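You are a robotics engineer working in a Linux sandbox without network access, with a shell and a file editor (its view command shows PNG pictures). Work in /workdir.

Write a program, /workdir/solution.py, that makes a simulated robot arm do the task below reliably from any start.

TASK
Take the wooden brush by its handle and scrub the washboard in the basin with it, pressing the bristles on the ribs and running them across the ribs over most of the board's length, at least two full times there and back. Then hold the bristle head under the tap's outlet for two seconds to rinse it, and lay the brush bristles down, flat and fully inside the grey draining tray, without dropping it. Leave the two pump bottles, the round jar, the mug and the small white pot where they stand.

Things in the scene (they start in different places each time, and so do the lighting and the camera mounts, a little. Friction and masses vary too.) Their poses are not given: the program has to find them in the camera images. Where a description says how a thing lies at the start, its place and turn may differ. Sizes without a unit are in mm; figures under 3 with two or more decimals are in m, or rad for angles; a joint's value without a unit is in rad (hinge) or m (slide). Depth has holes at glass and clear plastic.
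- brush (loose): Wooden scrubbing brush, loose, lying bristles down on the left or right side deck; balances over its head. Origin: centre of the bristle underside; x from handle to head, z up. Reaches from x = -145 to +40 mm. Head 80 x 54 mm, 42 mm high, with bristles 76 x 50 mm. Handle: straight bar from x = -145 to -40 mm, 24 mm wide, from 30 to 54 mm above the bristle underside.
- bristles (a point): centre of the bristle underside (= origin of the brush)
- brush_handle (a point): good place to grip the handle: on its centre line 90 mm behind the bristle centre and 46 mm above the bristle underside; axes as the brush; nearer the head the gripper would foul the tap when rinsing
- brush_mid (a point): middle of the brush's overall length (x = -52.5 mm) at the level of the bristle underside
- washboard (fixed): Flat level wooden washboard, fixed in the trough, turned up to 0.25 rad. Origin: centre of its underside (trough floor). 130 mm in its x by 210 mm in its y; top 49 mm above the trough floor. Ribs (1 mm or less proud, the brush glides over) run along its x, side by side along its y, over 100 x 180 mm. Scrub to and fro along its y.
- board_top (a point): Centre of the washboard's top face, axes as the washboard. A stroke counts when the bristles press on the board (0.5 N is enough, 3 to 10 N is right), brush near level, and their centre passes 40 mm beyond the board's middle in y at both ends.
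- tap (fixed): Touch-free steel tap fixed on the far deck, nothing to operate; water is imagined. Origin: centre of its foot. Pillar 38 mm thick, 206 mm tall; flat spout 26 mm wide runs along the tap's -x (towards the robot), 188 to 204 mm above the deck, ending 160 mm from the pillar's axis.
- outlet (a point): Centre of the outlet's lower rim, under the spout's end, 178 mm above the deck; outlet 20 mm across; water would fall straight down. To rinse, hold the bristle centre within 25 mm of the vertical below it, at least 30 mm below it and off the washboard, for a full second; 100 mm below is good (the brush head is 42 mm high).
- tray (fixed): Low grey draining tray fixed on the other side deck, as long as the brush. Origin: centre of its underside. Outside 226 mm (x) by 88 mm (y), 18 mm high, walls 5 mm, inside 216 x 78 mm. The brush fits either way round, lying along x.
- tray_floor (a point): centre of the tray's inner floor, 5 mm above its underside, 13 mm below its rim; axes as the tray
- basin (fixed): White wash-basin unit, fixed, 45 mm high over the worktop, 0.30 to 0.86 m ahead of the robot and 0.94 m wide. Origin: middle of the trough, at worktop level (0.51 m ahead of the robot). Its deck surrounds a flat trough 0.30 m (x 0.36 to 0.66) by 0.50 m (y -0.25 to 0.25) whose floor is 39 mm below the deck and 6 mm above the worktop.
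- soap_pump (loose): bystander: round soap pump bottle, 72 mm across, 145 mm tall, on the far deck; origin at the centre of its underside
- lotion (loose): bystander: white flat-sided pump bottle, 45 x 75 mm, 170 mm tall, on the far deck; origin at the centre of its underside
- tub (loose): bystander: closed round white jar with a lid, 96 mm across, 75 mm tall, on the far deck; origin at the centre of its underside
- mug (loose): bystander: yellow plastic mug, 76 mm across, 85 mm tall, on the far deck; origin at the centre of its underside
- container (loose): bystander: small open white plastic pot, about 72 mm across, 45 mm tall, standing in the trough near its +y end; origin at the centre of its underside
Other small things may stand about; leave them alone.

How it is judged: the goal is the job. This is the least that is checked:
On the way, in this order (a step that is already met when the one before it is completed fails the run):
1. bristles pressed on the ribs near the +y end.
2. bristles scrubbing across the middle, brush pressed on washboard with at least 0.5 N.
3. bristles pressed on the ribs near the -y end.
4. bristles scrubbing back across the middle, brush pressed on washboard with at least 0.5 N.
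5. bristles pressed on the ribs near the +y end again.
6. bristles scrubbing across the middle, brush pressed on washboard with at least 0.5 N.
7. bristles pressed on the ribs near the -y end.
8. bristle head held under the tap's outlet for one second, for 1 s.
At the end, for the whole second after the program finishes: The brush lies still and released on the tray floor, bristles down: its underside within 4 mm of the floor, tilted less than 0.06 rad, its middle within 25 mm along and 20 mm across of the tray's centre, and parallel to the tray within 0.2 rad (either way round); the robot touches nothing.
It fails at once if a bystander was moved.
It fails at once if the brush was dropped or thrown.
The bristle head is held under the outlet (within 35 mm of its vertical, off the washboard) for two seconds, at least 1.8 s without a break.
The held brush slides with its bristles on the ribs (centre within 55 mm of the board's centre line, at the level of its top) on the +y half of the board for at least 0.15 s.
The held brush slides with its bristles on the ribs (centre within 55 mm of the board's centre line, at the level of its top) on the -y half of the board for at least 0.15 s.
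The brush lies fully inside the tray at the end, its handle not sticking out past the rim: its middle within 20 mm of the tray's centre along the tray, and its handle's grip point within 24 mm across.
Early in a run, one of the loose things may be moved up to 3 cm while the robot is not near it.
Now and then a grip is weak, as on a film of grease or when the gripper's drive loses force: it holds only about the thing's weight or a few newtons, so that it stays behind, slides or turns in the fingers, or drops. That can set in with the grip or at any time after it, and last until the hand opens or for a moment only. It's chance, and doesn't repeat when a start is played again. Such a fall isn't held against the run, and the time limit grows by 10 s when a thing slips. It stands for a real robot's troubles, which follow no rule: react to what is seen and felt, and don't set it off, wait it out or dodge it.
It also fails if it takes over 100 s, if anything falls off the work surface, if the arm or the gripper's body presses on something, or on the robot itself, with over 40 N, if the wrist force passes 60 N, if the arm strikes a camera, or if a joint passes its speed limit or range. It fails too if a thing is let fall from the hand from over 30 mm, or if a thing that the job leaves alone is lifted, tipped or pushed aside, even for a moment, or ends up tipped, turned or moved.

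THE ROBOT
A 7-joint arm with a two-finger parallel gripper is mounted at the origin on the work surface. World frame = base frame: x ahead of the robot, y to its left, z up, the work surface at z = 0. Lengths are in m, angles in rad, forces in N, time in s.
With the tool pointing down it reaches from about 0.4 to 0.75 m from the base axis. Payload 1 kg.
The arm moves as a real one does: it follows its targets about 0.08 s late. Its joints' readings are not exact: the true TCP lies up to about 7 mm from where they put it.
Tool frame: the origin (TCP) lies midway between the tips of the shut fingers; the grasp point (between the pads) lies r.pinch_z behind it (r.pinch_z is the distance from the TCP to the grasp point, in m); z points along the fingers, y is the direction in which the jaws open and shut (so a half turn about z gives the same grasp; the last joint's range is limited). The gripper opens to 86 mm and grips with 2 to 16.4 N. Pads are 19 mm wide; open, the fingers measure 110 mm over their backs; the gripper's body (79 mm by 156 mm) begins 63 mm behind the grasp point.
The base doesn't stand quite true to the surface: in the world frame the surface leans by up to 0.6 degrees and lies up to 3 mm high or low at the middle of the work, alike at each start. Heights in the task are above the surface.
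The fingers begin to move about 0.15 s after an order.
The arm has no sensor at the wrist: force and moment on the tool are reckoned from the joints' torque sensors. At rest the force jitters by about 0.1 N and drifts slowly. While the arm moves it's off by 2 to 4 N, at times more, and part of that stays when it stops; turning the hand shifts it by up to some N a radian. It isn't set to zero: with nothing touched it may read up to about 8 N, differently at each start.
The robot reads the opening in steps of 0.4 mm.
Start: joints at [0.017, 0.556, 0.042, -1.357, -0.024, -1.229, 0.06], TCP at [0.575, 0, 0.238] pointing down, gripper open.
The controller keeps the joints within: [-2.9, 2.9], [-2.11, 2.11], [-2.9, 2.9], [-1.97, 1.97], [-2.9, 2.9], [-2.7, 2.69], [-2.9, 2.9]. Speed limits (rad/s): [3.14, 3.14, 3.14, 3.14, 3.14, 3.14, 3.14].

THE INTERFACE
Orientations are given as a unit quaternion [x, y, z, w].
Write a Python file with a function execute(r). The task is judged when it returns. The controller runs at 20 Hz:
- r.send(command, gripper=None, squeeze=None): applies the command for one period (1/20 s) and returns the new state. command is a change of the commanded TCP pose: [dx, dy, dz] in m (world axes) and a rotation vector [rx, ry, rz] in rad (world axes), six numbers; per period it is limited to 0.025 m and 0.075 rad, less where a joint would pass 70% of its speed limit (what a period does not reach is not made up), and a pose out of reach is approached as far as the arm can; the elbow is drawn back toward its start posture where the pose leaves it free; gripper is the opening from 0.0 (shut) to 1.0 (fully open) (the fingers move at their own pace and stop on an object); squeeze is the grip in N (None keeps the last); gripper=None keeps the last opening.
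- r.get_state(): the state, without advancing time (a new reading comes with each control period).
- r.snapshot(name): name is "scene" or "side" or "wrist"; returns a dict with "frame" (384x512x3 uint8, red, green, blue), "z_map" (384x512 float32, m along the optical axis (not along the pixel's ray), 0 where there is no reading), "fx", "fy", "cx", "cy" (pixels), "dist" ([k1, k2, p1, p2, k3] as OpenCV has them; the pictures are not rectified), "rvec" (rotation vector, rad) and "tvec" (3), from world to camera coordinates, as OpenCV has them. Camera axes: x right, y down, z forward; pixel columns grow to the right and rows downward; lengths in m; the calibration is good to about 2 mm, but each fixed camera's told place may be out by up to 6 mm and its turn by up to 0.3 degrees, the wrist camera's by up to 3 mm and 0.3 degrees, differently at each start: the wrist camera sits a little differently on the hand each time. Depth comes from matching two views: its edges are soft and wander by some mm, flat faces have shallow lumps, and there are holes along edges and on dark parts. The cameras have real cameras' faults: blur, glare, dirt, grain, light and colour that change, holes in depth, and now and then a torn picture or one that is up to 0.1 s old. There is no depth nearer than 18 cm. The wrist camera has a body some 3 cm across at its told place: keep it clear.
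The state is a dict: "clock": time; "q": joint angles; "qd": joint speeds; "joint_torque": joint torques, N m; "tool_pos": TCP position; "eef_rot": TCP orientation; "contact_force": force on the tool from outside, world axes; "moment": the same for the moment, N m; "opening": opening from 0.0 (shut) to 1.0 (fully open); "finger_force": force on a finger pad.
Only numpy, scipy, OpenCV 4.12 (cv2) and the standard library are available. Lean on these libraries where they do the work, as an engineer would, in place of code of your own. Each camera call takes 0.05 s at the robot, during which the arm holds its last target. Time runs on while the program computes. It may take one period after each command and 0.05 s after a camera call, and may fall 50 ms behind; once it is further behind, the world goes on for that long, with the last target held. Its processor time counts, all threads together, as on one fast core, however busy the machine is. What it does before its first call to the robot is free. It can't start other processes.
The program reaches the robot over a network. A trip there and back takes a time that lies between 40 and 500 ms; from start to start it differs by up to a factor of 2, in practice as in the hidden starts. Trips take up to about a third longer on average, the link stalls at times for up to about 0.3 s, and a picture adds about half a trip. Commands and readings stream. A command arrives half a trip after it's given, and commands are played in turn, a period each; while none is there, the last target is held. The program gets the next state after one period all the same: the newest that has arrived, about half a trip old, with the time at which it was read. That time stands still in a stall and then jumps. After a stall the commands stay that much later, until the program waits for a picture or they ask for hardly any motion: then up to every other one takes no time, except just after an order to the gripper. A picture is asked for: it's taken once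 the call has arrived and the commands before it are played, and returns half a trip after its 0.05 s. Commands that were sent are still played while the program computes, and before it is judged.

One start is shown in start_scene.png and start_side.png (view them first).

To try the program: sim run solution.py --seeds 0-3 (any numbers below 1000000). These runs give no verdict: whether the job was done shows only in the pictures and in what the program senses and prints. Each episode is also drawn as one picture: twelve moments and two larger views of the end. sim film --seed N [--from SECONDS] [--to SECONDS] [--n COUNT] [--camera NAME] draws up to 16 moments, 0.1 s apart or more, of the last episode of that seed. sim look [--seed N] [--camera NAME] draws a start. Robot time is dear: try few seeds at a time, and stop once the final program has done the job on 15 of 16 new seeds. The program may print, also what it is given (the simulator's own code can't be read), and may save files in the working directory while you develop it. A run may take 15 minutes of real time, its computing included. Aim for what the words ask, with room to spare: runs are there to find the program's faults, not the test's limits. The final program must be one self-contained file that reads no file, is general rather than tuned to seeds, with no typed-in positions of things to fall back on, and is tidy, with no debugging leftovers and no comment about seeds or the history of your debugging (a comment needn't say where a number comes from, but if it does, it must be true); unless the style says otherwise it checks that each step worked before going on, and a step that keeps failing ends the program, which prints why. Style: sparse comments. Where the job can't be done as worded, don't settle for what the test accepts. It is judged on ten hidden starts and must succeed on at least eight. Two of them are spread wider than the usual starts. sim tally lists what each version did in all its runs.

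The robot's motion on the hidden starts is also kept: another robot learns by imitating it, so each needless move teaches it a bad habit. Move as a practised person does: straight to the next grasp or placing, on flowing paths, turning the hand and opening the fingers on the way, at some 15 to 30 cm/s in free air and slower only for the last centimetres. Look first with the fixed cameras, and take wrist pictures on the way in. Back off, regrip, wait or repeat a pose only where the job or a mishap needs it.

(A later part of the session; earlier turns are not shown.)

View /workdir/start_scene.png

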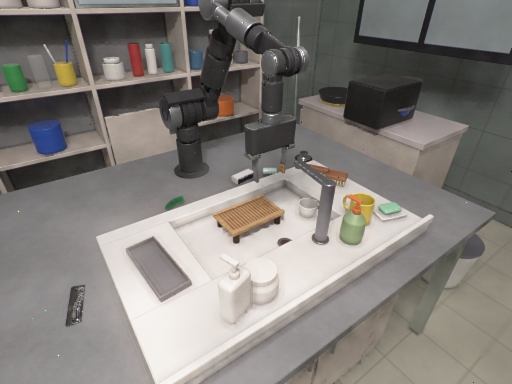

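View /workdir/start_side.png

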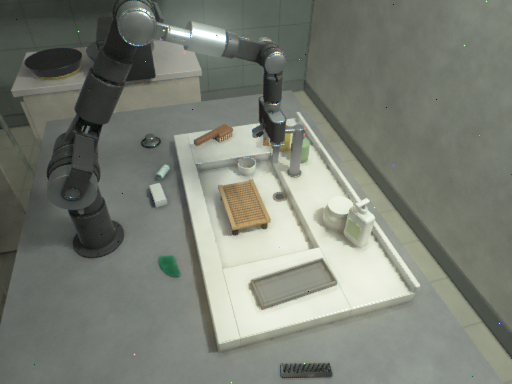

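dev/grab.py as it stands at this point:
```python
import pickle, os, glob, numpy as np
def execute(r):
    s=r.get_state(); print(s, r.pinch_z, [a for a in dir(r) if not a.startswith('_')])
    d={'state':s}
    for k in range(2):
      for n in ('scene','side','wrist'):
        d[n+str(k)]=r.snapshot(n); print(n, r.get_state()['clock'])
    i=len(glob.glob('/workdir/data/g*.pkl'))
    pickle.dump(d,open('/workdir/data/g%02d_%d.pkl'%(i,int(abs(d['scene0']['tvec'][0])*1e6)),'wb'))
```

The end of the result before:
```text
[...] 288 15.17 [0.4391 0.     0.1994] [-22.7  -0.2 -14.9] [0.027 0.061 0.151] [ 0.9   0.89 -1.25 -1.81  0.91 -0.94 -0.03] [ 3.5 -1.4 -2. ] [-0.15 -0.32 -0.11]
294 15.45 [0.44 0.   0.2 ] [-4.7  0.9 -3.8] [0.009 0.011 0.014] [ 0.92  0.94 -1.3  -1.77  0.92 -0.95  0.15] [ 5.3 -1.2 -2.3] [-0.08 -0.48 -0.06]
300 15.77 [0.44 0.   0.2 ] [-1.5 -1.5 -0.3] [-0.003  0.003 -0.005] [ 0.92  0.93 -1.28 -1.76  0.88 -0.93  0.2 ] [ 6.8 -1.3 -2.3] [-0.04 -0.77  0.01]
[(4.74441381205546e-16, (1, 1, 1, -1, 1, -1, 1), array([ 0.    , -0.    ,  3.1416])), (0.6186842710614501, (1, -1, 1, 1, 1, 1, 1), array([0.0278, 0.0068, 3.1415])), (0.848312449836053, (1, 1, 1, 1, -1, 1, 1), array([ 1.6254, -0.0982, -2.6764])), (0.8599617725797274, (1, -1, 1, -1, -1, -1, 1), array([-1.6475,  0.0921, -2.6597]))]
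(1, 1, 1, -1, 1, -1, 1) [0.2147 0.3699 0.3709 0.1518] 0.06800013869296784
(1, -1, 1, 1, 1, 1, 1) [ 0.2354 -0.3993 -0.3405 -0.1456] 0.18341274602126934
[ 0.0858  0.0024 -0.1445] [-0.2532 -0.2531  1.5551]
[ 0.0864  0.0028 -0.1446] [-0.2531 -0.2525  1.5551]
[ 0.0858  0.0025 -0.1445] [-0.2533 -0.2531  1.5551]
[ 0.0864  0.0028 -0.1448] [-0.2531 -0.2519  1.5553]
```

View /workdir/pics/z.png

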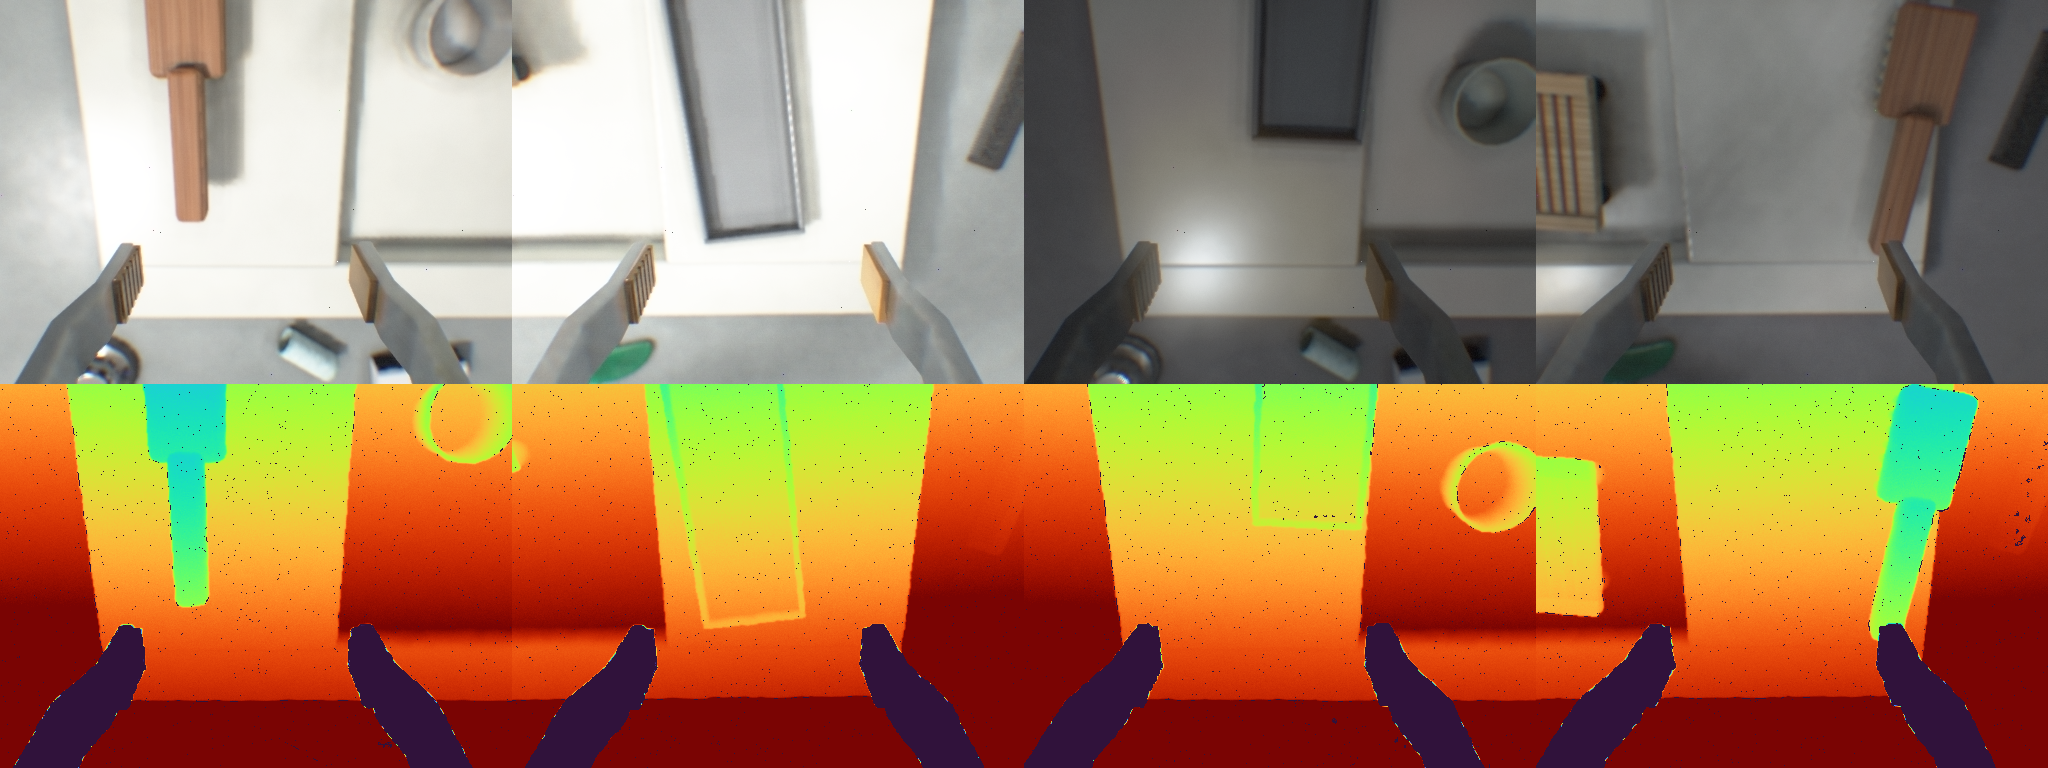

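```bash
cd /workdir; cat > dev/fit2.py <<'E'
import pickle,numpy as np
from scipy.spatial.transform import Rotation as Ro
np.set_printoptions(precision=4,suppress=True,linewidth=200)
L,S=pickle.load(open('data/kin0.pkl','rb'))
sg=(1, 1, 1, -1, 1, -1, 1)
A=[];b=[]
for s,_,_ in L:
    R=np.eye(3);row=[]
    for i,ax in enumerate('zyzyzyz'):
        R=R@Ro.from_euler(ax,s['q'][i]*sg[i]).as_matrix()
        if i%2==0: row.append(R)
    A.append(np.hstack(row));b.append(s['tool_pos'])
A=np.vstack(A);b=np.concatenate(b)
x,*_=np.linalg.lstsq(A,b,rcond=None);print(x.reshape(-1,3),abs(A@x-b).max())
E
python3 dev/fit2.py
```

View /workdir/pics/film_10_0.png

```text
[[-0.      0.0943  0.2822]
 [ 0.     -0.0725  0.4531]
 [-0.     -0.0459  0.3519]
 [-0.      0.      0.3092]] 6.38378239159465e-16
```

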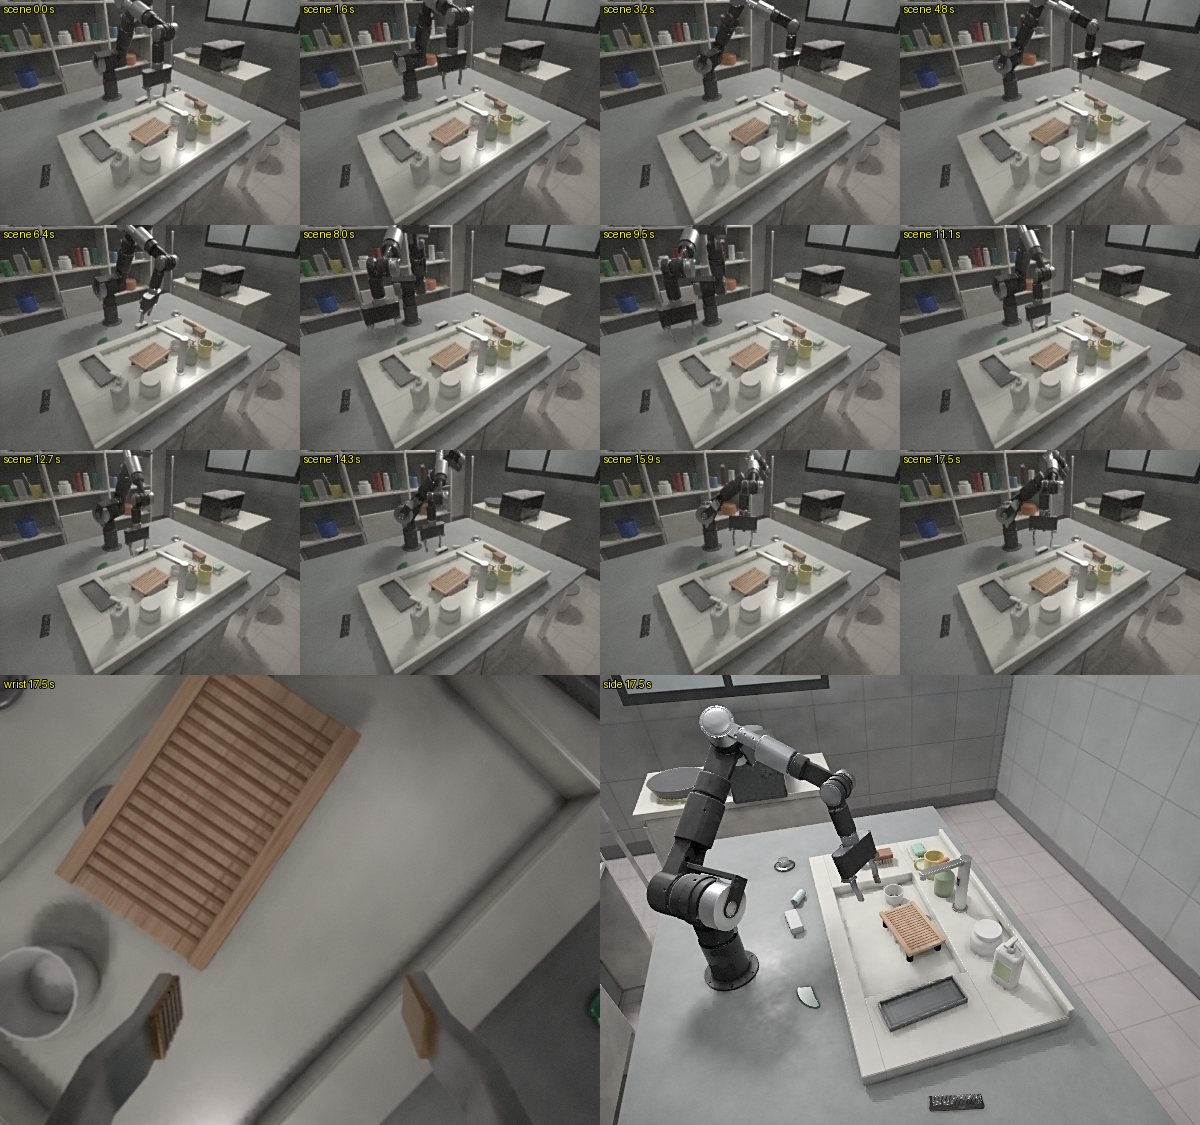

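```bash
cd /workdir; cat > dev/grab.py <<'E'
import pickle, os, glob, numpy as np
def execute(r):
    d={'state':r.get_state()}
    for n in ('scene','side','wrist'):
        d[n+'0']=r.snapshot(n)
    pickle.dump(d,open('/workdir/data/gg_%d.pkl'%(int(abs(d['scene0']['tvec'][0])*1e6)),'wb'))
E
sim run dev/grab.py --seeds 8-23 | tail -1
cat > dev/per.py <<'E'
import cv2
import numpy as np
from scipy.optimize import least_squares, minimize
from scipy.spatial.transform import Rotation as Rot

cv2.setNumThreads(1)

DECK, TROUGH_FLOOR, BOARD_TOP, TRAY_FLOOR = 0.045, 0.006, 0.055, 0.050
BOARD_HALF, TRAY_HALF = (0.065, 0.105), (0.113, 0.044)
SPOUT_LENGTH, OUTLET_REACH, OUTLET_Z = 0.160, 0.148, DECK + 0.178
# Brush as boxes in its own frame: (centre, half size).
HEAD = np.array([[0, 0, 0.021], [0.040, 0.027, 0.021]])
HANDLE = np.array([[-0.0925, 0, 0.042], [0.0525, 0.012, 0.012]])


class Failure(Exception):
    pass


def pose(p, yaw=0.0, pitch=0.0, roll=0.0):
    T = np.eye(4)
    T[:3, :3] = Rot.from_euler("ZYX", [yaw, pitch, roll]).as_matrix()
    T[:3, 3] = p
    return T


def angles(T):
    return Rot.from_matrix(T[:3, :3]).as_euler("ZYX")


def apply(T, p):
    return np.asarray(p) @ T[:3, :3].T + T[:3, 3]


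def local(T, p):
    return (np.asarray(p) - T[:3, 3]) @ T[:3, :3]


def box_distance(p, half):
    d = np.abs(p) - half
    return np.linalg.norm(np.maximum(d, 0), axis=-1) + np.minimum(d.max(-1), 0)


def brush_distance(p):
    return np.minimum(box_distance(p - HEAD[0], HEAD[1]), box_distance(p - HANDLE[0], HANDLE[1]))


def trough_distance(p):
    return box_distance(p[..., :2] - (0.51, 0), (0.15, 0.25))


def basin_distance(p):
    return box_distance(p[..., :2] - (0.58, 0), (0.28, 0.47))


def basin_height(p):
    return np.where(trough_distance(p) < 0, TROUGH_FLOOR, np.where(basin_distance(p) < 0, DECK, 0.0))


def thin(p, n):
    return p[::max(1, len(p) // n)]


class View:
    """A picture as points over the basin; their z is levelled on the basin's known faces."""

    def __init__(self, shot, step=1):
        self.shot = shot
        self.K = np.array([[shot["fx"], 0, shot["cx"]], [0, shot["fy"], shot["cy"]], [0, 0, 1]])
        self.T = np.eye(4)
        self.T[:3, :3] = cv2.Rodrigues(np.asarray(shot["rvec"], float))[0].T
        self.T[:3, 3] = -self.T[:3, :3] @ shot["tvec"]
        z = shot["z_map"]
        kernel = np.ones((3, 3), np.uint8)
        spread = cv2.dilate(z, kernel) - cv2.erode(np.where(z > 0, z, 9).astype(np.float32), kernel)
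        good = (z > 0) & (z < 1.9) & (spread < 0.006 + 0.016 * z)
        v, u = np.nonzero(good[::step, ::step])
        v, u = v * step, u * step
        if len(u) < 500:
            raise Failure("a picture has no depth")
        rays = cv2.undistortPoints(np.c_[u, v].astype(np.float32)[:, None], self.K,
                                   np.asarray(shot["dist"], float))[:, 0]
        p = apply(self.T, np.c_[rays, np.ones(len(u))] * z[v, u, None])
        keep = (p[:, 0] > 0.22) & (p[:, 0] < 0.84) & (np.abs(p[:, 1]) < 0.55) & (p[:, 2] < 0.4)
        p, rgb = p[keep], cv2.blur(shot["frame"], (3, 3))[v[keep], u[keep]].astype(np.float32)

        some, tint = thin(p, 4000), thin(rgb, 4000)
        flat = (np.abs(trough_distance(some)) > 0.02) & (basin_distance(some) < -0.02)
        some, tint = some[flat], tint[flat]
        rise = some[:, 2] - basin_height(some)
        on = np.abs(rise) < 0.022
        if on.sum() < 60:
            raise Failure("a picture does not show the basin")
        A = np.c_[some[:, :2], np.ones(len(some))]
        self.plane = np.array([0, 0, np.median(rise[on])])
        for gate in (0.008, 0.005, 0.004, 0.003):
            on = np.abs(rise - A @ self.plane) < gate
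            self.plane = np.linalg.lstsq(A[on], rise[on], rcond=None)[0]
        p[:, 2] -= self.lift(p)
        self.p = p
        self.rgb = (rgb + 4) / (np.median(tint[on], axis=0) + 4)

    def lift(self, p):
        return p[..., :2] @ self.plane[:2] + self.plane[2]


CELL = 0.002


def fit_outline(inside, outside, distance, reach, yaws, around, span):
    """Planar pose of an outline that covers most `inside` points and fewest `outside` ones."""
    n, m = int((max(span) + reach) / CELL) + 4, int(reach / CELL) + 2
    size = np.array([int((s + reach) / CELL) + 4 for s in span]) // 2 * 2
    corner = np.asarray(around[:2]) - size * CELL
    maps = []
    for p in (inside, outside):
        ij = np.floor((p[:, :2] - corner) / CELL).astype(int)
        ij = ij[((ij >= 0) & (ij < 2 * size)).all(1)]
        grid = np.zeros(2 * size, np.uint8)
        grid[ij[:, 0], ij[:, 1]] = 1
        maps.append(cv2.morphologyEx(grid, cv2.MORPH_CLOSE, np.ones((3, 3), np.uint8)).astype(np.float32))
    evidence = maps[0] - maps[1]

    m = m // 2 + 1
    axis = np.arange(-m, m + 1) * 2 * CELL
    shape = (distance(np.stack(np.meshgrid(axis, axis, indexing="ij"), -1)) < 0).astype(np.float32)
    coarse = cv2.resize(evidence, None, fx=0.5, fy=0.5, interpolation=cv2.INTER_AREA)
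    best = (-np.inf,)
    for yaw in yaws:
        turned = cv2.warpAffine(shape, cv2.getRotationMatrix2D((m, m), np.degrees(yaw), 1), shape.shape)
        _, score, _, (j, i) = cv2.minMaxLoc(cv2.matchTemplate(coarse, turned, cv2.TM_CCORR))
        best = max(best, (score, *(corner + (np.array([i, j]) + m + 0.5) * 2 * CELL), yaw))

    def inset(x, p):
        c, s = np.cos(x[2]), np.sin(x[2])
        return -distance((p - x[:2]) @ np.array([[c, -s], [s, c]]))

    x0 = np.array(best[1:])
    cells = corner + (np.argwhere(evidence != 0) + 0.5) * CELL
    weight = evidence[evidence != 0]
    near = np.abs(inset(x0, cells)) < 0.014
    edge, edge_weight = cells[near], weight[near]
    x = minimize(lambda x: -edge_weight @ np.tanh(inset(x, edge) / 0.003), x0, method="Nelder-Mead",
                 options=dict(initial_simplex=x0 + np.r_[np.zeros((1, 3)), np.diag([0.003, 0.003, 0.03])],
                              xatol=3e-4, fatol=0.5, maxfev=120)).x
    return x, weight[inset(x, cells) > 0].sum() / (4 * shape.sum())


def find_board(views):
    p = np.vstack([v.p for v in views])
    p = p[trough_distance(p) < -0.004]
    x, score = fit_outline(p[np.abs(p[:, 2] - BOARD_TOP) < 0.007], p[p[:, 2] < TROUGH_FLOOR + 0.012],
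                           lambda q: box_distance(q, BOARD_HALF), 0.125, np.arange(-0.48, 0.5, 0.06),
                           (0.51, 0), (0.10, 0.16))
    return pose((x[0], x[1], BOARD_TOP), x[2]), score


def find_tray(views, around, span, yaws):
    inside, outside = [], []
    for v in views:
        near = (np.abs(v.p[:, :2] - around[:2]) < np.add(span, 0.13)).all(1)
        p, shade = v.p[near], v.rgb[near].mean(1)
        h = p[:, 2] - DECK
        inside.append(p[(h > 0.002) & (h < 0.024) & ((shade < 0.72) | (h > 0.009)) & (trough_distance(p) > -0.01)])
        outside.append(p[(h < -0.008) | ((h < 0.002) & (shade > 0.6)) | ((h < 0.004) & (shade > 0.85))])
    x, score = fit_outline(np.vstack(inside), np.vstack(outside), lambda q: box_distance(q, TRAY_HALF),
                           0.122, yaws, around, span)
    return pose((x[0], x[1], TRAY_FLOOR), x[2]), score


def find_tap(views, hand):
    """Pose of the tap's foot, x pointing away from the spout."""
    shafts, spouts = [], []
    for v in views:
        p = v.p[(v.p[:, 2] > DECK + 0.13) & (v.p[:, 2] < DECK + 0.215) & (np.abs(v.p[:, 1]) < 0.25)]
        p = p[np.abs(local(hand, p)[:, 0]) > 0.025]
        shafts.append(p[(p[:, 2] < DECK + 0.18) & (p[:, 0] > 0.66)])
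        spouts.append(p[p[:, 2] > DECK + 0.186])
    shaft, spout = thin(np.vstack(shafts), 500), thin(np.vstack(spouts), 900)
    high = shaft[shaft[:, 2] > DECK + 0.168]
    if len(high) < 10 or len(spout) < 40:
        return None, 0.0
    centre = np.median(high[:, :2], axis=0)
    shaft = shaft[np.linalg.norm(shaft[:, :2] - centre, axis=1) < 0.04]
    arm = centre - spout[:, :2]
    along = np.linalg.norm(arm, axis=1)
    use = (along > 0.05) & (along < 0.18) & (arm[:, 0] > 0)
    if use.sum() < 20:
        return None, 0.0
    spout = spout[use]

    def misfit(x):
        q = local(pose((x[0], x[1], DECK), x[2]), spout)
        return np.r_[np.linalg.norm(shaft[:, :2] - x[:2], axis=1) - 0.019,
                     box_distance(q - (-0.08, 0, 0.196), (0.08, 0.013, 0.008))]

    x0 = (centre[0], centre[1] + 0.015, np.median(np.arctan2(arm[use, 1], arm[use, 0])))
    fit = least_squares(misfit, x0, loss="cauchy", f_scale=0.003, x_scale=(1, 1, 8), max_nfev=25)
    return pose((fit.x[0], fit.x[1], DECK), fit.x[2]), np.mean(np.abs(fit.fun) < 0.006)
E
cat > dev/t1.py <<'E'
import sys,time,pickle,glob; sys.path.insert(0,'dev')
from per import *
np.set_printoptions(precision=3,suppress=True,linewidth=200)
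f=lambda T:np.r_[T[:2,3],angles(T)[0]]
for fn in sorted(glob.glob('data/g*.pkl')):
    d=pickle.load(open(fn,'rb'));t=time.process_time()
    V=[View(d[n+'0'],s) for n,s in(('scene',1),('side',1),('wrist',2))];t1=time.process_time()-t
    hand=pose(d['state']['tool_pos'],0,0,np.pi)
    B=[find_board([v]) for v in V]
    print(fn[5:9],'%.2f'%t1,'lift',np.array([v.lift(B[2][0][:3,3]) for v in V])*1000,'board',f(B[2][0]),*[(f(b[0])-f(B[2][0]))*1000 for b in B[:2]],np.array([b[1] for b in B]))
    T=[find_tap(v,hand) for v in (V[:2],V[:1],V[1:2])]
    print('   tap',f(T[0][0]),apply(T[0][0],[-.16,0,0])[:2],*[(apply(t[0],[-.148,0,0])-apply(T[0][0],[-.148,0,0]))[:2]*1000 for t in T[1:]],np.array([t[1] for t in T]),end=' ')
    t=time.process_time()
    R=[find_tray(V[:2],np.array([.53,s*.35]),(.17,.1),np.arange(-.7,.71,.07)) for s in(1,-1)]
    print('tray',f(max(R,key=lambda a:a[1])[0]),np.array([a[1] for a in R]),'%.2f'%(time.process_time()-t))
E
OMP_NUM_THREADS=1 OPENBLAS_NUM_THREADS=1 python3 dev/t1.py
```

```text
16 run
g00_ 0.09 lift [-3.435 -5.459  1.058] board [ 0.46  -0.039 -0.043] [-12.835   3.732  14.565] [17.876  8.535  4.334] [0.434 0.624 0.722]
Traceback (most recent call last):
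  File "/workdir/dev/t1.py", line 12, in <module>
    print('   tap',f(T[0][0]),apply(T[0][0],[-.16,0,0])[:2],*[(apply(t[0],[-.148,0,0])-apply(T[0][0],[-.148,0,0]))[:2]*1000 for t in T[1:]],np.array([t[1] for t in T]),end=' ')
                                                               ~~~~~^^^^^^^^^^^^^^^^^^
  File "/workdir/dev/per.py", line 32, in apply
    return np.asarray(p) @ T[:3, :3].T + T[:3, 3]
                           ~^^^^^^^^
TypeError: 'NoneType' object is not subscriptable
```

```bash
cd /workdir; cat > dev/t2.py <<'E'
import sys,time,pickle,glob; sys.path.insert(0,'dev')
from per import *
def top(v,res=.002):
    P=v.p;o=np.argsort(P[:,2]);P=P[o]
    H,W=int(.56/res),int(1./res)
    i=((.85-P[:,0])/res).astype(int);j=((.5-P[:,1])/res).astype(int)
    m=(i>=0)&(i<H)&(j>=0)&(j<W)
    b=np.zeros((H,W,3),np.uint8)
    b[i[m],j[m]]=cv2.applyColorMap(np.clip((P[m,2]-.03)/.05*255,0,255).astype(np.uint8)[:,None],cv2.COLORMAP_TURBO)[:,0]
    return b
rows=[]
for fn in sorted(glob.glob('data/g*.pkl'))[:4]:
    d=pickle.load(open(fn,'rb'))
    V=[View(d[n+'0'],s) for n,s in(('scene',1),('side',1),('wrist',2))]
    print([v.plane.round(4) for v in V])
    rows.append(np.hstack([top(v) for v in V]))
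cv2.imwrite('pics/top.png',np.vstack(rows))
E
python3 dev/t2.py
```

View /workdir/pics/top.png

```text
[array([-0.0028, -0.0004, -0.0022]), array([-0.0029, -0.0031, -0.0042]), array([-0.0188,  0.0052,  0.0099])]
[array([-0.007 ,  0.0054,  0.0101]), array([-0.0077,  0.0033,  0.002 ]), array([-0.0185,  0.0071,  0.0085])]
[array([-0.0021,  0.0028, -0.001 ]), array([-0.0056,  0.0007, -0.0004]), array([-0.0185,  0.004 ,  0.0088])]
[array([-0.0059,  0.0041,  0.006 ]), array([-0.0006,  0.002 ,  0.0019]), array([-0.0177,  0.0004,  0.0072])]
```

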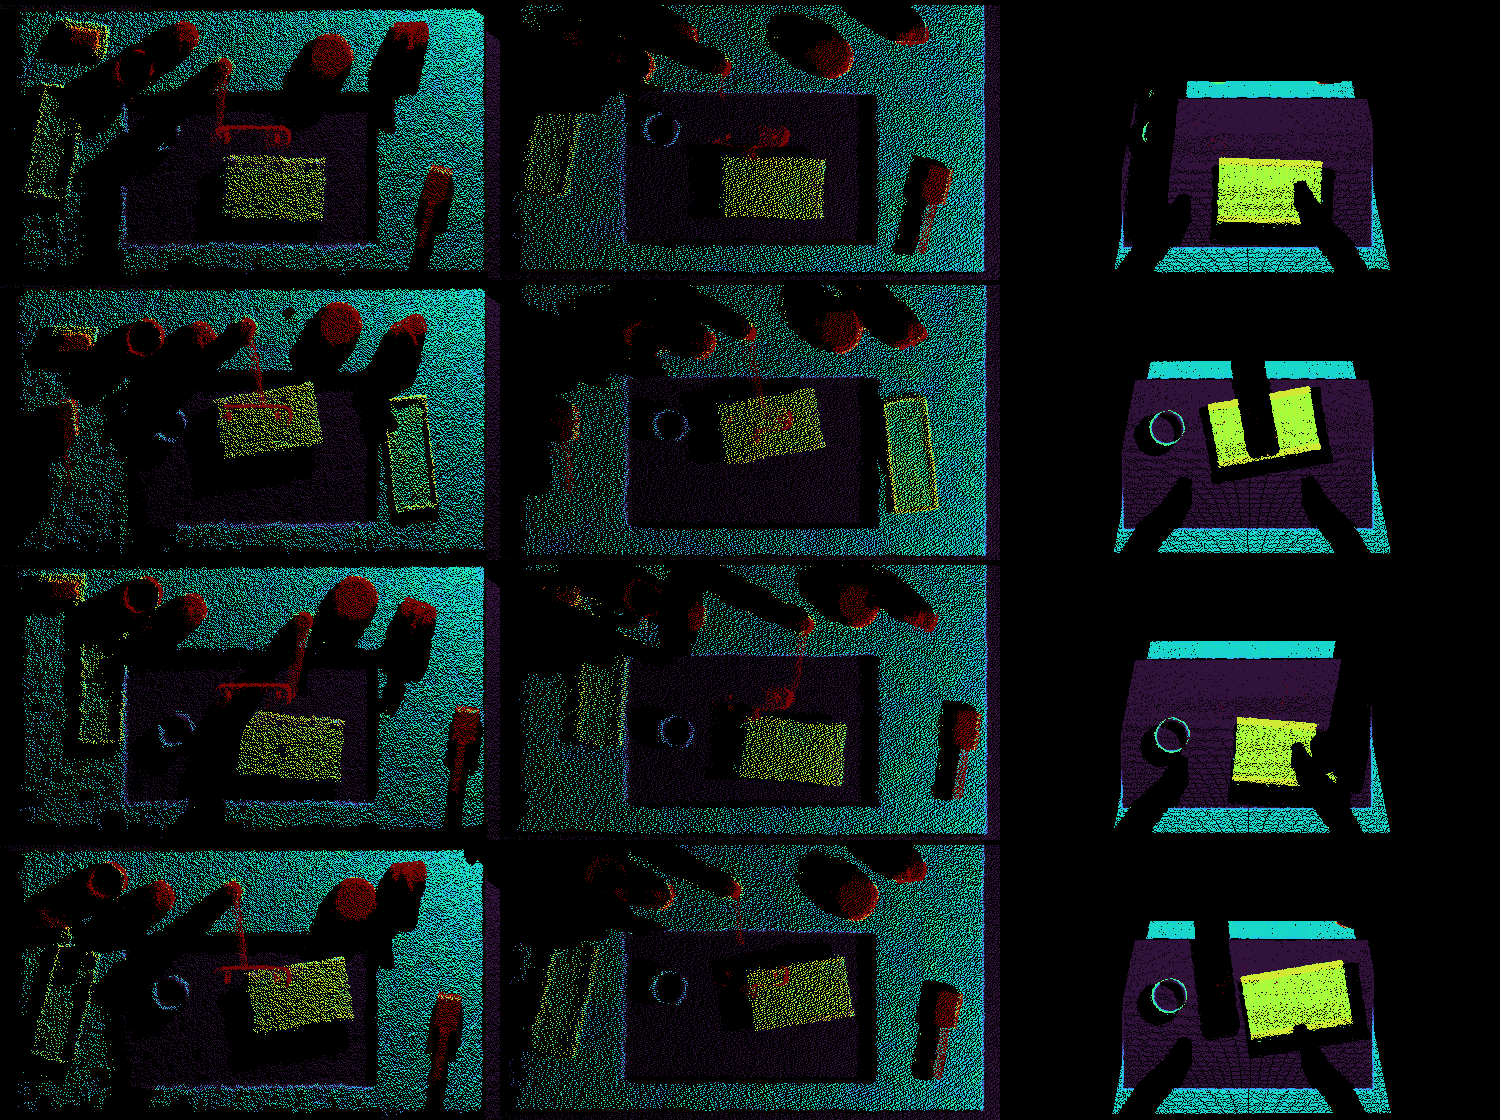

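```bash
cd /workdir; python3 - <<'E'
s=open('dev/per.py').read()
a=s.index('CELL = 0.002'); b=s.index('def find_tap')
new='''    def crossing(self, p, z):
        """Where the rays to the points p cross the level z."""
        eye = self.T[:3, 3] - (0, 0, self.lift(p).mean() if len(p) else 0)
        return eye[:2] + (p[:, :2] - eye[:2]) * ((z - eye[2]) / (p[:, 2:] - eye[2]))


def fit_rectangle(inside, outside, half, yaws, around, span):
    """(x, y, yaw) of the rectangle covering most `inside` and fewest `outside` points, and its fill."""
    cell = 0.005
    m = int(np.hypot(*half) / cell) + 1
    size = (np.array(span) / cell).astype(int) + m + 1
    corner = np.asarray(around[:2]) - size * cell
    bins = dict(bins=2 * size, range=np.c_[corner, corner + 2 * size * cell])
    yes, no = (np.histogram2d(*p.T, **bins)[0] for p in (inside, outside))
    evidence = ((yes - no) / np.maximum(yes + no, 1)).astype(np.float32)

    def inset(x, p):
        c, s = np.cos(x[2]), np.sin(x[2])
        return -box_distance((p - x[:2]) @ np.array([[c, -s], [s, c]]), half)

    grid = np.moveaxis(np.mgrid[-m:m + 1, -m:m + 1], 0, -1) * cell
    best = (-np.inf,)
    for yaw in yaws:
        shape = (inset(np.array([0, 0, yaw]), grid) > 0).astype(np.float32)
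        _, score, _, (j, i) = cv2.minMaxLoc(cv2.matchTemplate(evidence, shape, cv2.TM_CCORR))
        best = max(best, (score / shape.sum(), *(corner + (np.array([i, j]) + m + 0.5) * cell), yaw))

    x0 = np.array(best[1:])
    p, weight = np.vstack([inside, outside]), np.r_[np.ones(len(inside)), -np.ones(len(outside))]
    edge = np.abs(inset(x0, p)) < 0.014
    p, weight = thin(p[edge], 2500), thin(weight[edge], 2500)
    simplex = x0 + np.r_[np.zeros((1, 3)), np.diag([0.003, 0.003, 0.03])]
    fit = minimize(lambda x: -weight @ np.tanh(inset(x, p) / 0.003), x0, method="Nelder-Mead",
                   options=dict(initial_simplex=simplex, xatol=5e-4, fatol=0.5, maxfev=100))
    return fit.x, best[0]


def find_board(views):
    inside, outside = [], []
    for v in views:
        p = v.p[(trough_distance(v.p) < 0.05) & (v.p[:, 2] < BOARD_TOP + 0.009)]
        top = (p[:, 2] > BOARD_TOP - 0.007) & (trough_distance(p) < 0)
        xy = v.crossing(p, BOARD_TOP)
        inside.append(xy[top])
        outside.append(xy[~top])
    x, fill = fit_rectangle(np.vstack(inside), np.vstack(outside), BOARD_HALF, np.arange(-0.48, 0.5, 0.06),
                            (0.51, 0), (0.10, 0.16))
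    return pose((x[0], x[1], BOARD_TOP), x[2]), fill


def find_tray(views, side):
    inside, outside = [], []
    for v in views:
        near = side * v.p[:, 1] > 0.2
        p, shade = v.p[near], v.rgb[near].mean(1)
        h = p[:, 2] - DECK
        tray = (h > 0.001) & (h < 0.024) & ((shade < 0.72) | (h > 0.01)) & (trough_distance(p) > -0.01)
        inside.append(p[tray, :2])
        outside.append(p[~tray & (h < 0.004), :2])
    x, fill = fit_rectangle(np.vstack(inside), np.vstack(outside), TRAY_HALF, np.arange(-0.7, 0.71, 0.07),
                            (0.53, 0.35 * side), (0.17, 0.10))
    return pose((x[0], x[1], TRAY_FLOOR), x[2]), fill


def refine_tray(view, tray):
    """Fit the rim as the wrist camera sees it."""
    q = local(tray, view.p)
    rim = (np.abs(q[:, 2] - 0.013) < 0.005) & (box_distance(q[:, :2], TRAY_HALF) < 0.025)
    p = thin(view.p[rim], 900)
    if len(p) < 100:
        return tray, 0.0

    def misfit(x):
        return box_distance(local(pose((x[0], x[1], 0), x[2]), p)[:, :2], TRAY_HALF) + 0.0025

    x = (*tray[:2, 3], angles(tray)[0])
    for scale in (0.008, 0.002):
        fit = least_squares(misfit, x, loss="cauchy", f_scale=scale, x_scale=(1, 1, 10), max_nfev=20)
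        x = fit.x
    return pose((x[0], x[1], TRAY_FLOOR), x[2]), np.mean(np.abs(fit.fun) < 0.004)


def wooden(rgb):
    r, g, b = rgb.T
    return (r > 1.17 * g) & (r > 1.28 * b) & (g < 1.75 * b) & (r - g > 0.6 * (g - b))


def brush_points(views, board):
    """The largest patch of wood-coloured points that stand clear of the basin and the board."""
    p = np.vstack([v.p[wooden(v.rgb)] for v in views])
    ground = np.where(box_distance(local(board, p)[:, :2], BOARD_HALF) < 0.015, BOARD_TOP, basin_height(p))
    p = p[(p[:, 2] > ground + 0.012) & (p[:, 2] < 0.15) & (p[:, 0] < 0.72)]
    if len(p) < 25:
        return p
    ij = ((p[:, :2] - p[:, :2].min(0)) / 0.005).astype(int)
    grid = np.zeros(ij.max(0) + 1, np.uint8)
    grid[ij[:, 0], ij[:, 1]] = 1
    labels = cv2.connectedComponents(cv2.dilate(grid, np.ones((3, 3), np.uint8)))[1]
    return p[labels[ij[:, 0], ij[:, 1]] == np.bincount(labels[grid > 0]).argmax()]


def fit_brush(p, starts, free):
    """Best fit of the brush's surface to p, varying the `free` of (x, y, z, yaw, pitch, roll)."""
    best = None
    for start in starts:
        x = np.array(start, float)

        def misfit(values):
            x[free] = values
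            return brush_distance(local(pose(x[:3], *x[3:]), p))

        fit = least_squares(misfit, x[free], loss="soft_l1", f_scale=0.002, max_nfev=20, xtol=1e-4,
                            x_scale=np.array([1, 1, 1, 12, 12, 30])[free])
        x[free] = fit.x
        if best is None or fit.cost < best[0]:
            best = fit.cost, pose(x[:3], *x[3:]), np.mean(np.abs(fit.fun) < 0.005)
    return best[1:]


def find_brush(views, board):
    p = thin(brush_points(views, board), 400)
    if len(p) < 25:
        return None, 0.0
    middle = p.mean(0)
    axis = np.linalg.svd(p[:, :2] - middle[:2], full_matrices=False)[2][0]
    starts = [(*(middle[:2] + 0.04 * a), DECK, np.arctan2(a[1], a[0]), 0, 0) for a in (axis, -axis)]
    return fit_brush(p, starts, [0, 1, 3])


'''
s=s[:a].rstrip()+'\n\n'+new+s[b:]
open('dev/per.py','w').write(s)
E
cat > dev/t1.py <<'E'
import sys,time,pickle,glob; sys.path.insert(0,'dev')
from per import *
np.set_printoptions(precision=3,suppress=True,linewidth=200)
f=lambda T:np.r_[T[:2,3],angles(T)[0]] if T is not None else None
for fn in sorted(glob.glob('data/g*.pkl')):
    d=pickle.load(open(fn,'rb'));t=time.process_time()
    V=[View(d[n+'0'],s) for n,s in(('scene',1),('side',1),('wrist',2))];t1=time.process_time()-t
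    hand=pose(d['state']['tool_pos'],0,0,np.pi)
    B=[find_board([v]) for v in V]
    print(fn[5:9],'%.2f'%t1,'lift',(np.array([v.lift(B[2][0][:3,3]) for v in V])*1000).round(),'board',f(B[2][0]),*[((f(b[0])-f(B[2][0]))*1000).round() for b in B[:2]],np.array([b[1] for b in B]),end=' ')
    T=[find_tap(v,hand) for v in (V[:2],V[:1],V[1:2])]
    print(' tap',f(T[0][0]),apply(T[0][0],[-.16,0,0])[:2],*[((apply(t[0],[-.148,0,0])-apply(T[0][0],[-.148,0,0]))[:2]*1000).round() if t[1] else None for t in T[1:]],np.array([t[1] for t in T]))
    t=time.process_time()
    R=[find_tray(V[:2],s) for s in(1,-1)]
    print('     tray',f(max(R,key=lambda a:a[1])[0]),np.array([a[1] for a in R]),'%.2f'%(time.process_time()-t),end=' ')
    t=time.process_time();b,sc=find_brush(V[:2],B[2][0]);print('brush',f(b),round(sc,2),len(brush_points(V[:2],B[2][0])),'%.2f'%(time.process_time()-t))
E
OMP_NUM_THREADS=1 OPENBLAS_NUM_THREADS=1 python3 dev/t1.py
```

```text
g00_ 0.06 lift [-3. -5.  1.] board [ 0.467 -0.039 -0.026] [  7.  -9. -19.] [  8.  -7. -11.] [0.892 0.96  0.887]  tap [ 0.714  0.06  -0.086] [0.555 0.074] [-1.  1.] None [0.983 1.    0.   ]
     tray [ 0.567  0.39  -0.169] [ 0.511 -0.291] 0.07 brush [ 0.479 -0.369 -0.239] 0.97 1223 0.03
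g01_ 0.08 lift [ 6. -2. -2.] board [ 0.555 -0.028  0.18 ] [13. -9. -6.] [  3. -12.  -7.] [0.907 0.907 0.693]  tap [0.752 0.009 0.162] [ 0.594 -0.017] [ 1. -1.] [-3.  2.] [0.997 1.    1.   ]
     tray [ 0.502 -0.322  0.109] [-0.019  0.92 ] 0.04 brush [ 0.571  0.373 -0.006] 0.88 461 0.02
g02_ 0.06 lift [-2. -3. -0.] board [ 0.463 -0.074 -0.081] [14. -9.  4.] [  5. -15. -13.] [0.901 0.935 0.665]  tap [ 0.724 -0.105 -0.192] [ 0.567 -0.074] [ 1. -0.] [-2.  0.] [1. 1. 1.]
     tray [0.592 0.302 0.016] [ 0.445 -0.508] 0.05 brush [ 0.515 -0.43  -0.143] 0.98 1490 0.03
g03_ 0.05 lift [ 2.  1. -2.] board [ 0.53  -0.093  0.163] [10. -6.  1.] [14. -5. -4.] [0.936 0.916 0.957]  tap [0.746 0.039 0.132] [0.587 0.018] [-1.  0.] [8. 4.] [0.952 1.    0.972]
     tray [ 0.524  0.369 -0.237] [ 0.417 -0.244] 0.04 brush [ 0.512 -0.391 -0.155] 0.96 1464 0.02
g04_ 0.06 lift [ 2.  4. -3.] board [ 0.468 -0.008  0.231] [  8. -13.  -6.] [  2. -10. -10.] [0.808 0.92  0.92 ]  tap [ 0.709  0.065 -0.133] [0.551 0.086] [0. 0.] None [0.995 1.    0.   ]
     tray [ 0.578 -0.315  0.218] [0.03  0.695] 0.06 brush [0.421 0.308 0.227] 0.73 248 0.03
g05_ 0.08 lift [ 2. -0. -0.] board [ 0.496 -0.093 -0.239] [ 10. -10.  10.] [  8.  -2. -11.] [0.906 0.937 0.887]  tap [ 0.755  0.065 -0.196] [0.598 0.096] [-1.  1.] [2. 3.] [0.914 1.    0.986]
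     tray [ 0.443 -0.294 -0.09 ] [0.048 0.722] 0.04 brush [0.499 0.41  0.151] 0.74 461 0.03
g06_ 0.05 lift [ 6. -1. -5.] board [ 0.515 -0.007 -0.03 ] [  9. -11.   5.] [  2. -14. -19.] [0.893 0.946 0.87 ]  tap [0.747 0.067 0.236] [0.592 0.029] [1. 0.] [-1.  0.] [0.996 0.998 1.   ]
     tray [ 0.597 -0.329 -0.157] [0.06  0.607] 0.04 brush [ 0.608  0.347 -0.003] 0.92 353 0.02
g07_ 0.05 lift [ 4.  1. -1.] board [ 0.468 -0.042  0.254] [ 8. -8. -5.] [ 1. -7. -6.] [0.869 0.911 0.799]  tap [ 0.706 -0.055  0.115] [ 0.547 -0.073] [-1. -0.] [-3.  0.] [0.985 1.    1.   ]
     tray [0.486 0.372 0.042] [ 0.668 -0.285] 0.04 brush [ 0.501 -0.313  0.045] 0.98 1150 0.02
gg_2 0.06 lift [-3. -0. -0.] board [ 0.531 -0.073 -0.159] [ 18. -12.  -2.] [  4. -19.  -9.] [0.925 0.921 0.953]  tap [ 0.754  0.051 -0.143] [0.596 0.074] [ 2. -0.] [-7. -3.] [0.939 1.    0.987]
     tray [ 0.521 -0.367 -0.033] [-0.081  0.691] 0.04 brush [ 0.583  0.298 -0.03 ] 0.86 460 0.02
gg_2 0.06 lift [-2.  2.  0.] board [ 0.487 -0.108  0.2  ] [17. -6.  2.] [ 8. -4. -3.] [0.898 0.938 0.915]  tap [0.75  0.039 0.119] [0.592 0.02 ] [-1. -0.] [-3.  4.] [0.986 1.    0.966]
     tray [0.578 0.359 0.038] [ 0.384 -0.53 ] 0.04 brush [ 0.57  -0.381 -0.412] 0.91 439 0.03
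gg_3 0.06 lift [-1.  1.  2.] board [ 0.469 -0.101 -0.204] [  9.  -7. -11.] [ -1. -12.   0.] [0.913 0.914 0.808]  tap [0.73  0.03  0.027] [0.57  0.026] [ 1. -0.] [-0. -3.] [0.996 1.    0.985]
     tray [ 0.598 -0.376  0.063] [-0.109  0.949] 0.05 brush [0.507 0.277 0.053] 0.8 327 0.02
gg_3 0.06 lift [ 3.  3. -3.] board [ 0.512 -0.005  0.042] [ 16.  -8. -14.] [ 7. -4. 11.] [0.9   0.956 0.965]  tap [ 0.731  0.053 -0.177] [0.574 0.081] [-0.  0.] [-4.  3.] [0.97  1.    0.976]
     tray [ 0.582 -0.318  0.172] [-0.043  0.961] 0.05 brush [0.503 0.402 0.105] 0.87 317 0.02
gg_3 0.06 lift [ 3.  2. -2.] board [ 0.494  0.036 -0.054] [  6. -11.  16.] [  6. -12.  24.] [0.837 0.934 0.9  ]  tap [ 0.705  0.06  -0.014] [0.545 0.062] [-2.  1.] None [0.992 0.993 0.   ]
     tray [0.539 0.396 0.024] [ 0.626 -0.459] 0.06 brush [ 0.476 -0.417 -0.076] 0.97 1395 0.04
gg_3 0.07 lift [ 2. -2. -0.] board [0.528 0.009 0.074] [ 8. -5.  3.] [  3. -12.   3.] [0.908 0.906 0.799]  tap [ 0.757  0.001 -0.144] [0.599 0.024] [ 1. -1.] [2. 0.] [0.995 1.    0.988]
     tray [0.5   0.367 0.112] [ 0.67  -0.457] 0.05 brush [ 0.495 -0.355  0.276] 0.98 1007 0.02
gg_3 0.06 lift [-2.  2. -0.] board [ 0.549 -0.023 -0.114] [ 7. -6. -2.] [  1. -12. -14.] [0.914 0.907 0.727]  tap [ 0.755 -0.004  0.021] [ 0.595 -0.007] [1. 0.] [ 0. -2.] [0.991 1.    0.995]
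     tray [ 0.578 -0.337  0.216] [0.005 0.95 ] 0.04 brush [0.639 0.328 0.004] 0.89 279 0.02
gg_3 0.06 lift [-5. -0. -1.] board [0.546 0.003 0.223] [ 13. -12.  -2.] [ 0. -8. 15.] [0.862 0.914 0.939]  tap [0.771 0.066 0.122] [0.612 0.046] [ 1. -0.] [-5.  4.] [0.98  1.    0.989]
     tray [ 0.578 -0.34   0.027] [-0.001  0.937] 0.04 brush [ 0.432  0.349 -0.029] 0.89 438 0.02
gg_3 0.05 lift [-1.  4. -3.] board [ 0.534 -0.035 -0.01 ] [ 7. -4. -9.] [ 4. -8. -2.] [0.917 0.969 0.785]  tap [ 0.75  -0.056 -0.032] [ 0.59  -0.051] [-0.  1.] [ 2. -1.] [0.998 1.    1.   ]
     tray [0.515 0.353 0.183] [ 0.646 -0.395] 0.05 brush [ 0.521 -0.393  0.173] 0.97 1411 0.02
gg_3 0.05 lift [-2. -1.  0.] board [0.554 0.11  0.025] [10. -9. 13.] [  6. -14.   7.] [0.855 0.872 0.838]  tap [ 0.773  0.026 -0.062] [0.613 0.035] [0. 0.] [-0. -1.] [0.995 1.    0.977]
     tray [ 0.473 -0.322 -0.074] [0.033 0.914] 0.04 brush [ 0.601  0.332 -0.324] 0.9 348 0.02
gg_3 0.06 lift [-1. -1.  1.] board [ 0.508 -0.042  0.04 ] [ 9. -8. -4.] [  1. -11.  10.] [0.914 0.952 0.957]  tap [0.765 0.046 0.069] [0.605 0.035] [ 1. -0.] [-2.  0.] [0.998 1.    0.994]
     tray [ 0.584 -0.299  0.09 ] [0.003 0.908] 0.04 brush [ 0.504  0.362 -0.02 ] 0.91 447 0.02
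gg_3 0.06 lift [ 1. -3. -2.] board [ 0.525 -0.071  0.094] [ 6. -5.  4.] [-2. -2. 16.] [0.927 0.924 0.874]  tap [ 0.769 -0.034 -0.211] [ 0.613 -0.001] [-0. -1.] [-4.  5.] [0.988 1.    0.985]
     tray [0.551 0.314 0.044] [ 0.307 -0.257] 0.04 brush [ 0.469 -0.292  0.288] 0.98 1159 0.03
gg_3 0.06 lift [ 1.  2. -1.] board [ 0.491 -0.087  0.194] [  9. -13.  11.] [ 8. -5.  5.] [0.9   0.93  0.915]  tap [0.706 0.019 0.03 ] [0.546 0.015] [-1.  1.] [ 3. 13.] [0.823 1.    0.981]
     tray [ 0.537 -0.325 -0.07 ] [-0.013  0.926] 0.04 brush [0.48  0.407 0.375] 0.78 456 0.02
gg_3 0.06 lift [-4.  2. -1.] board [ 0.529 -0.033 -0.171] [14. -4.  2.] [  8. -17. -10.] [0.909 0.91  0.952]  tap [0.75  0.13  0.048] [0.59  0.122] [ 3. -1.] None [0.967 0.997 0.   ]
     tray [0.549 0.371 0.251] [ 0.489 -0.326] 0.04 brush [ 0.565 -0.327  0.069] 0.99 1203 0.02
gg_3 0.08 lift [ 3. -3. -1.] board [0.519 0.034 0.246] [ 9. -9. -1.] [  1. -10.   7.] [0.829 0.902 0.938]  tap [ 0.728  0.177 -0.165] [0.57  0.203] [ 1. -1.] None [0.995 1.    0.   ]
     tray [ 0.599 -0.383 -0.185] [-0.013  0.799] 0.06 brush [ 0.55   0.356 -0.384] 0.92 315 0.03
gg_3 0.07 lift [-2. -4. -1.] board [ 0.5   -0.078 -0.094] [12. -9. -9.] [  6. -10.  -8.] [0.672 0.939 0.908]  tap [ 0.718 -0.137  0.153] [ 0.56  -0.161] [-1. -0.] [-1.  1.] [0.998 1.    0.995]
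     tray [0.539 0.376 0.232] [ 0.6   -0.118] 0.06 brush [ 0.642 -0.315  0.119] 0.99 1212 0.03
```

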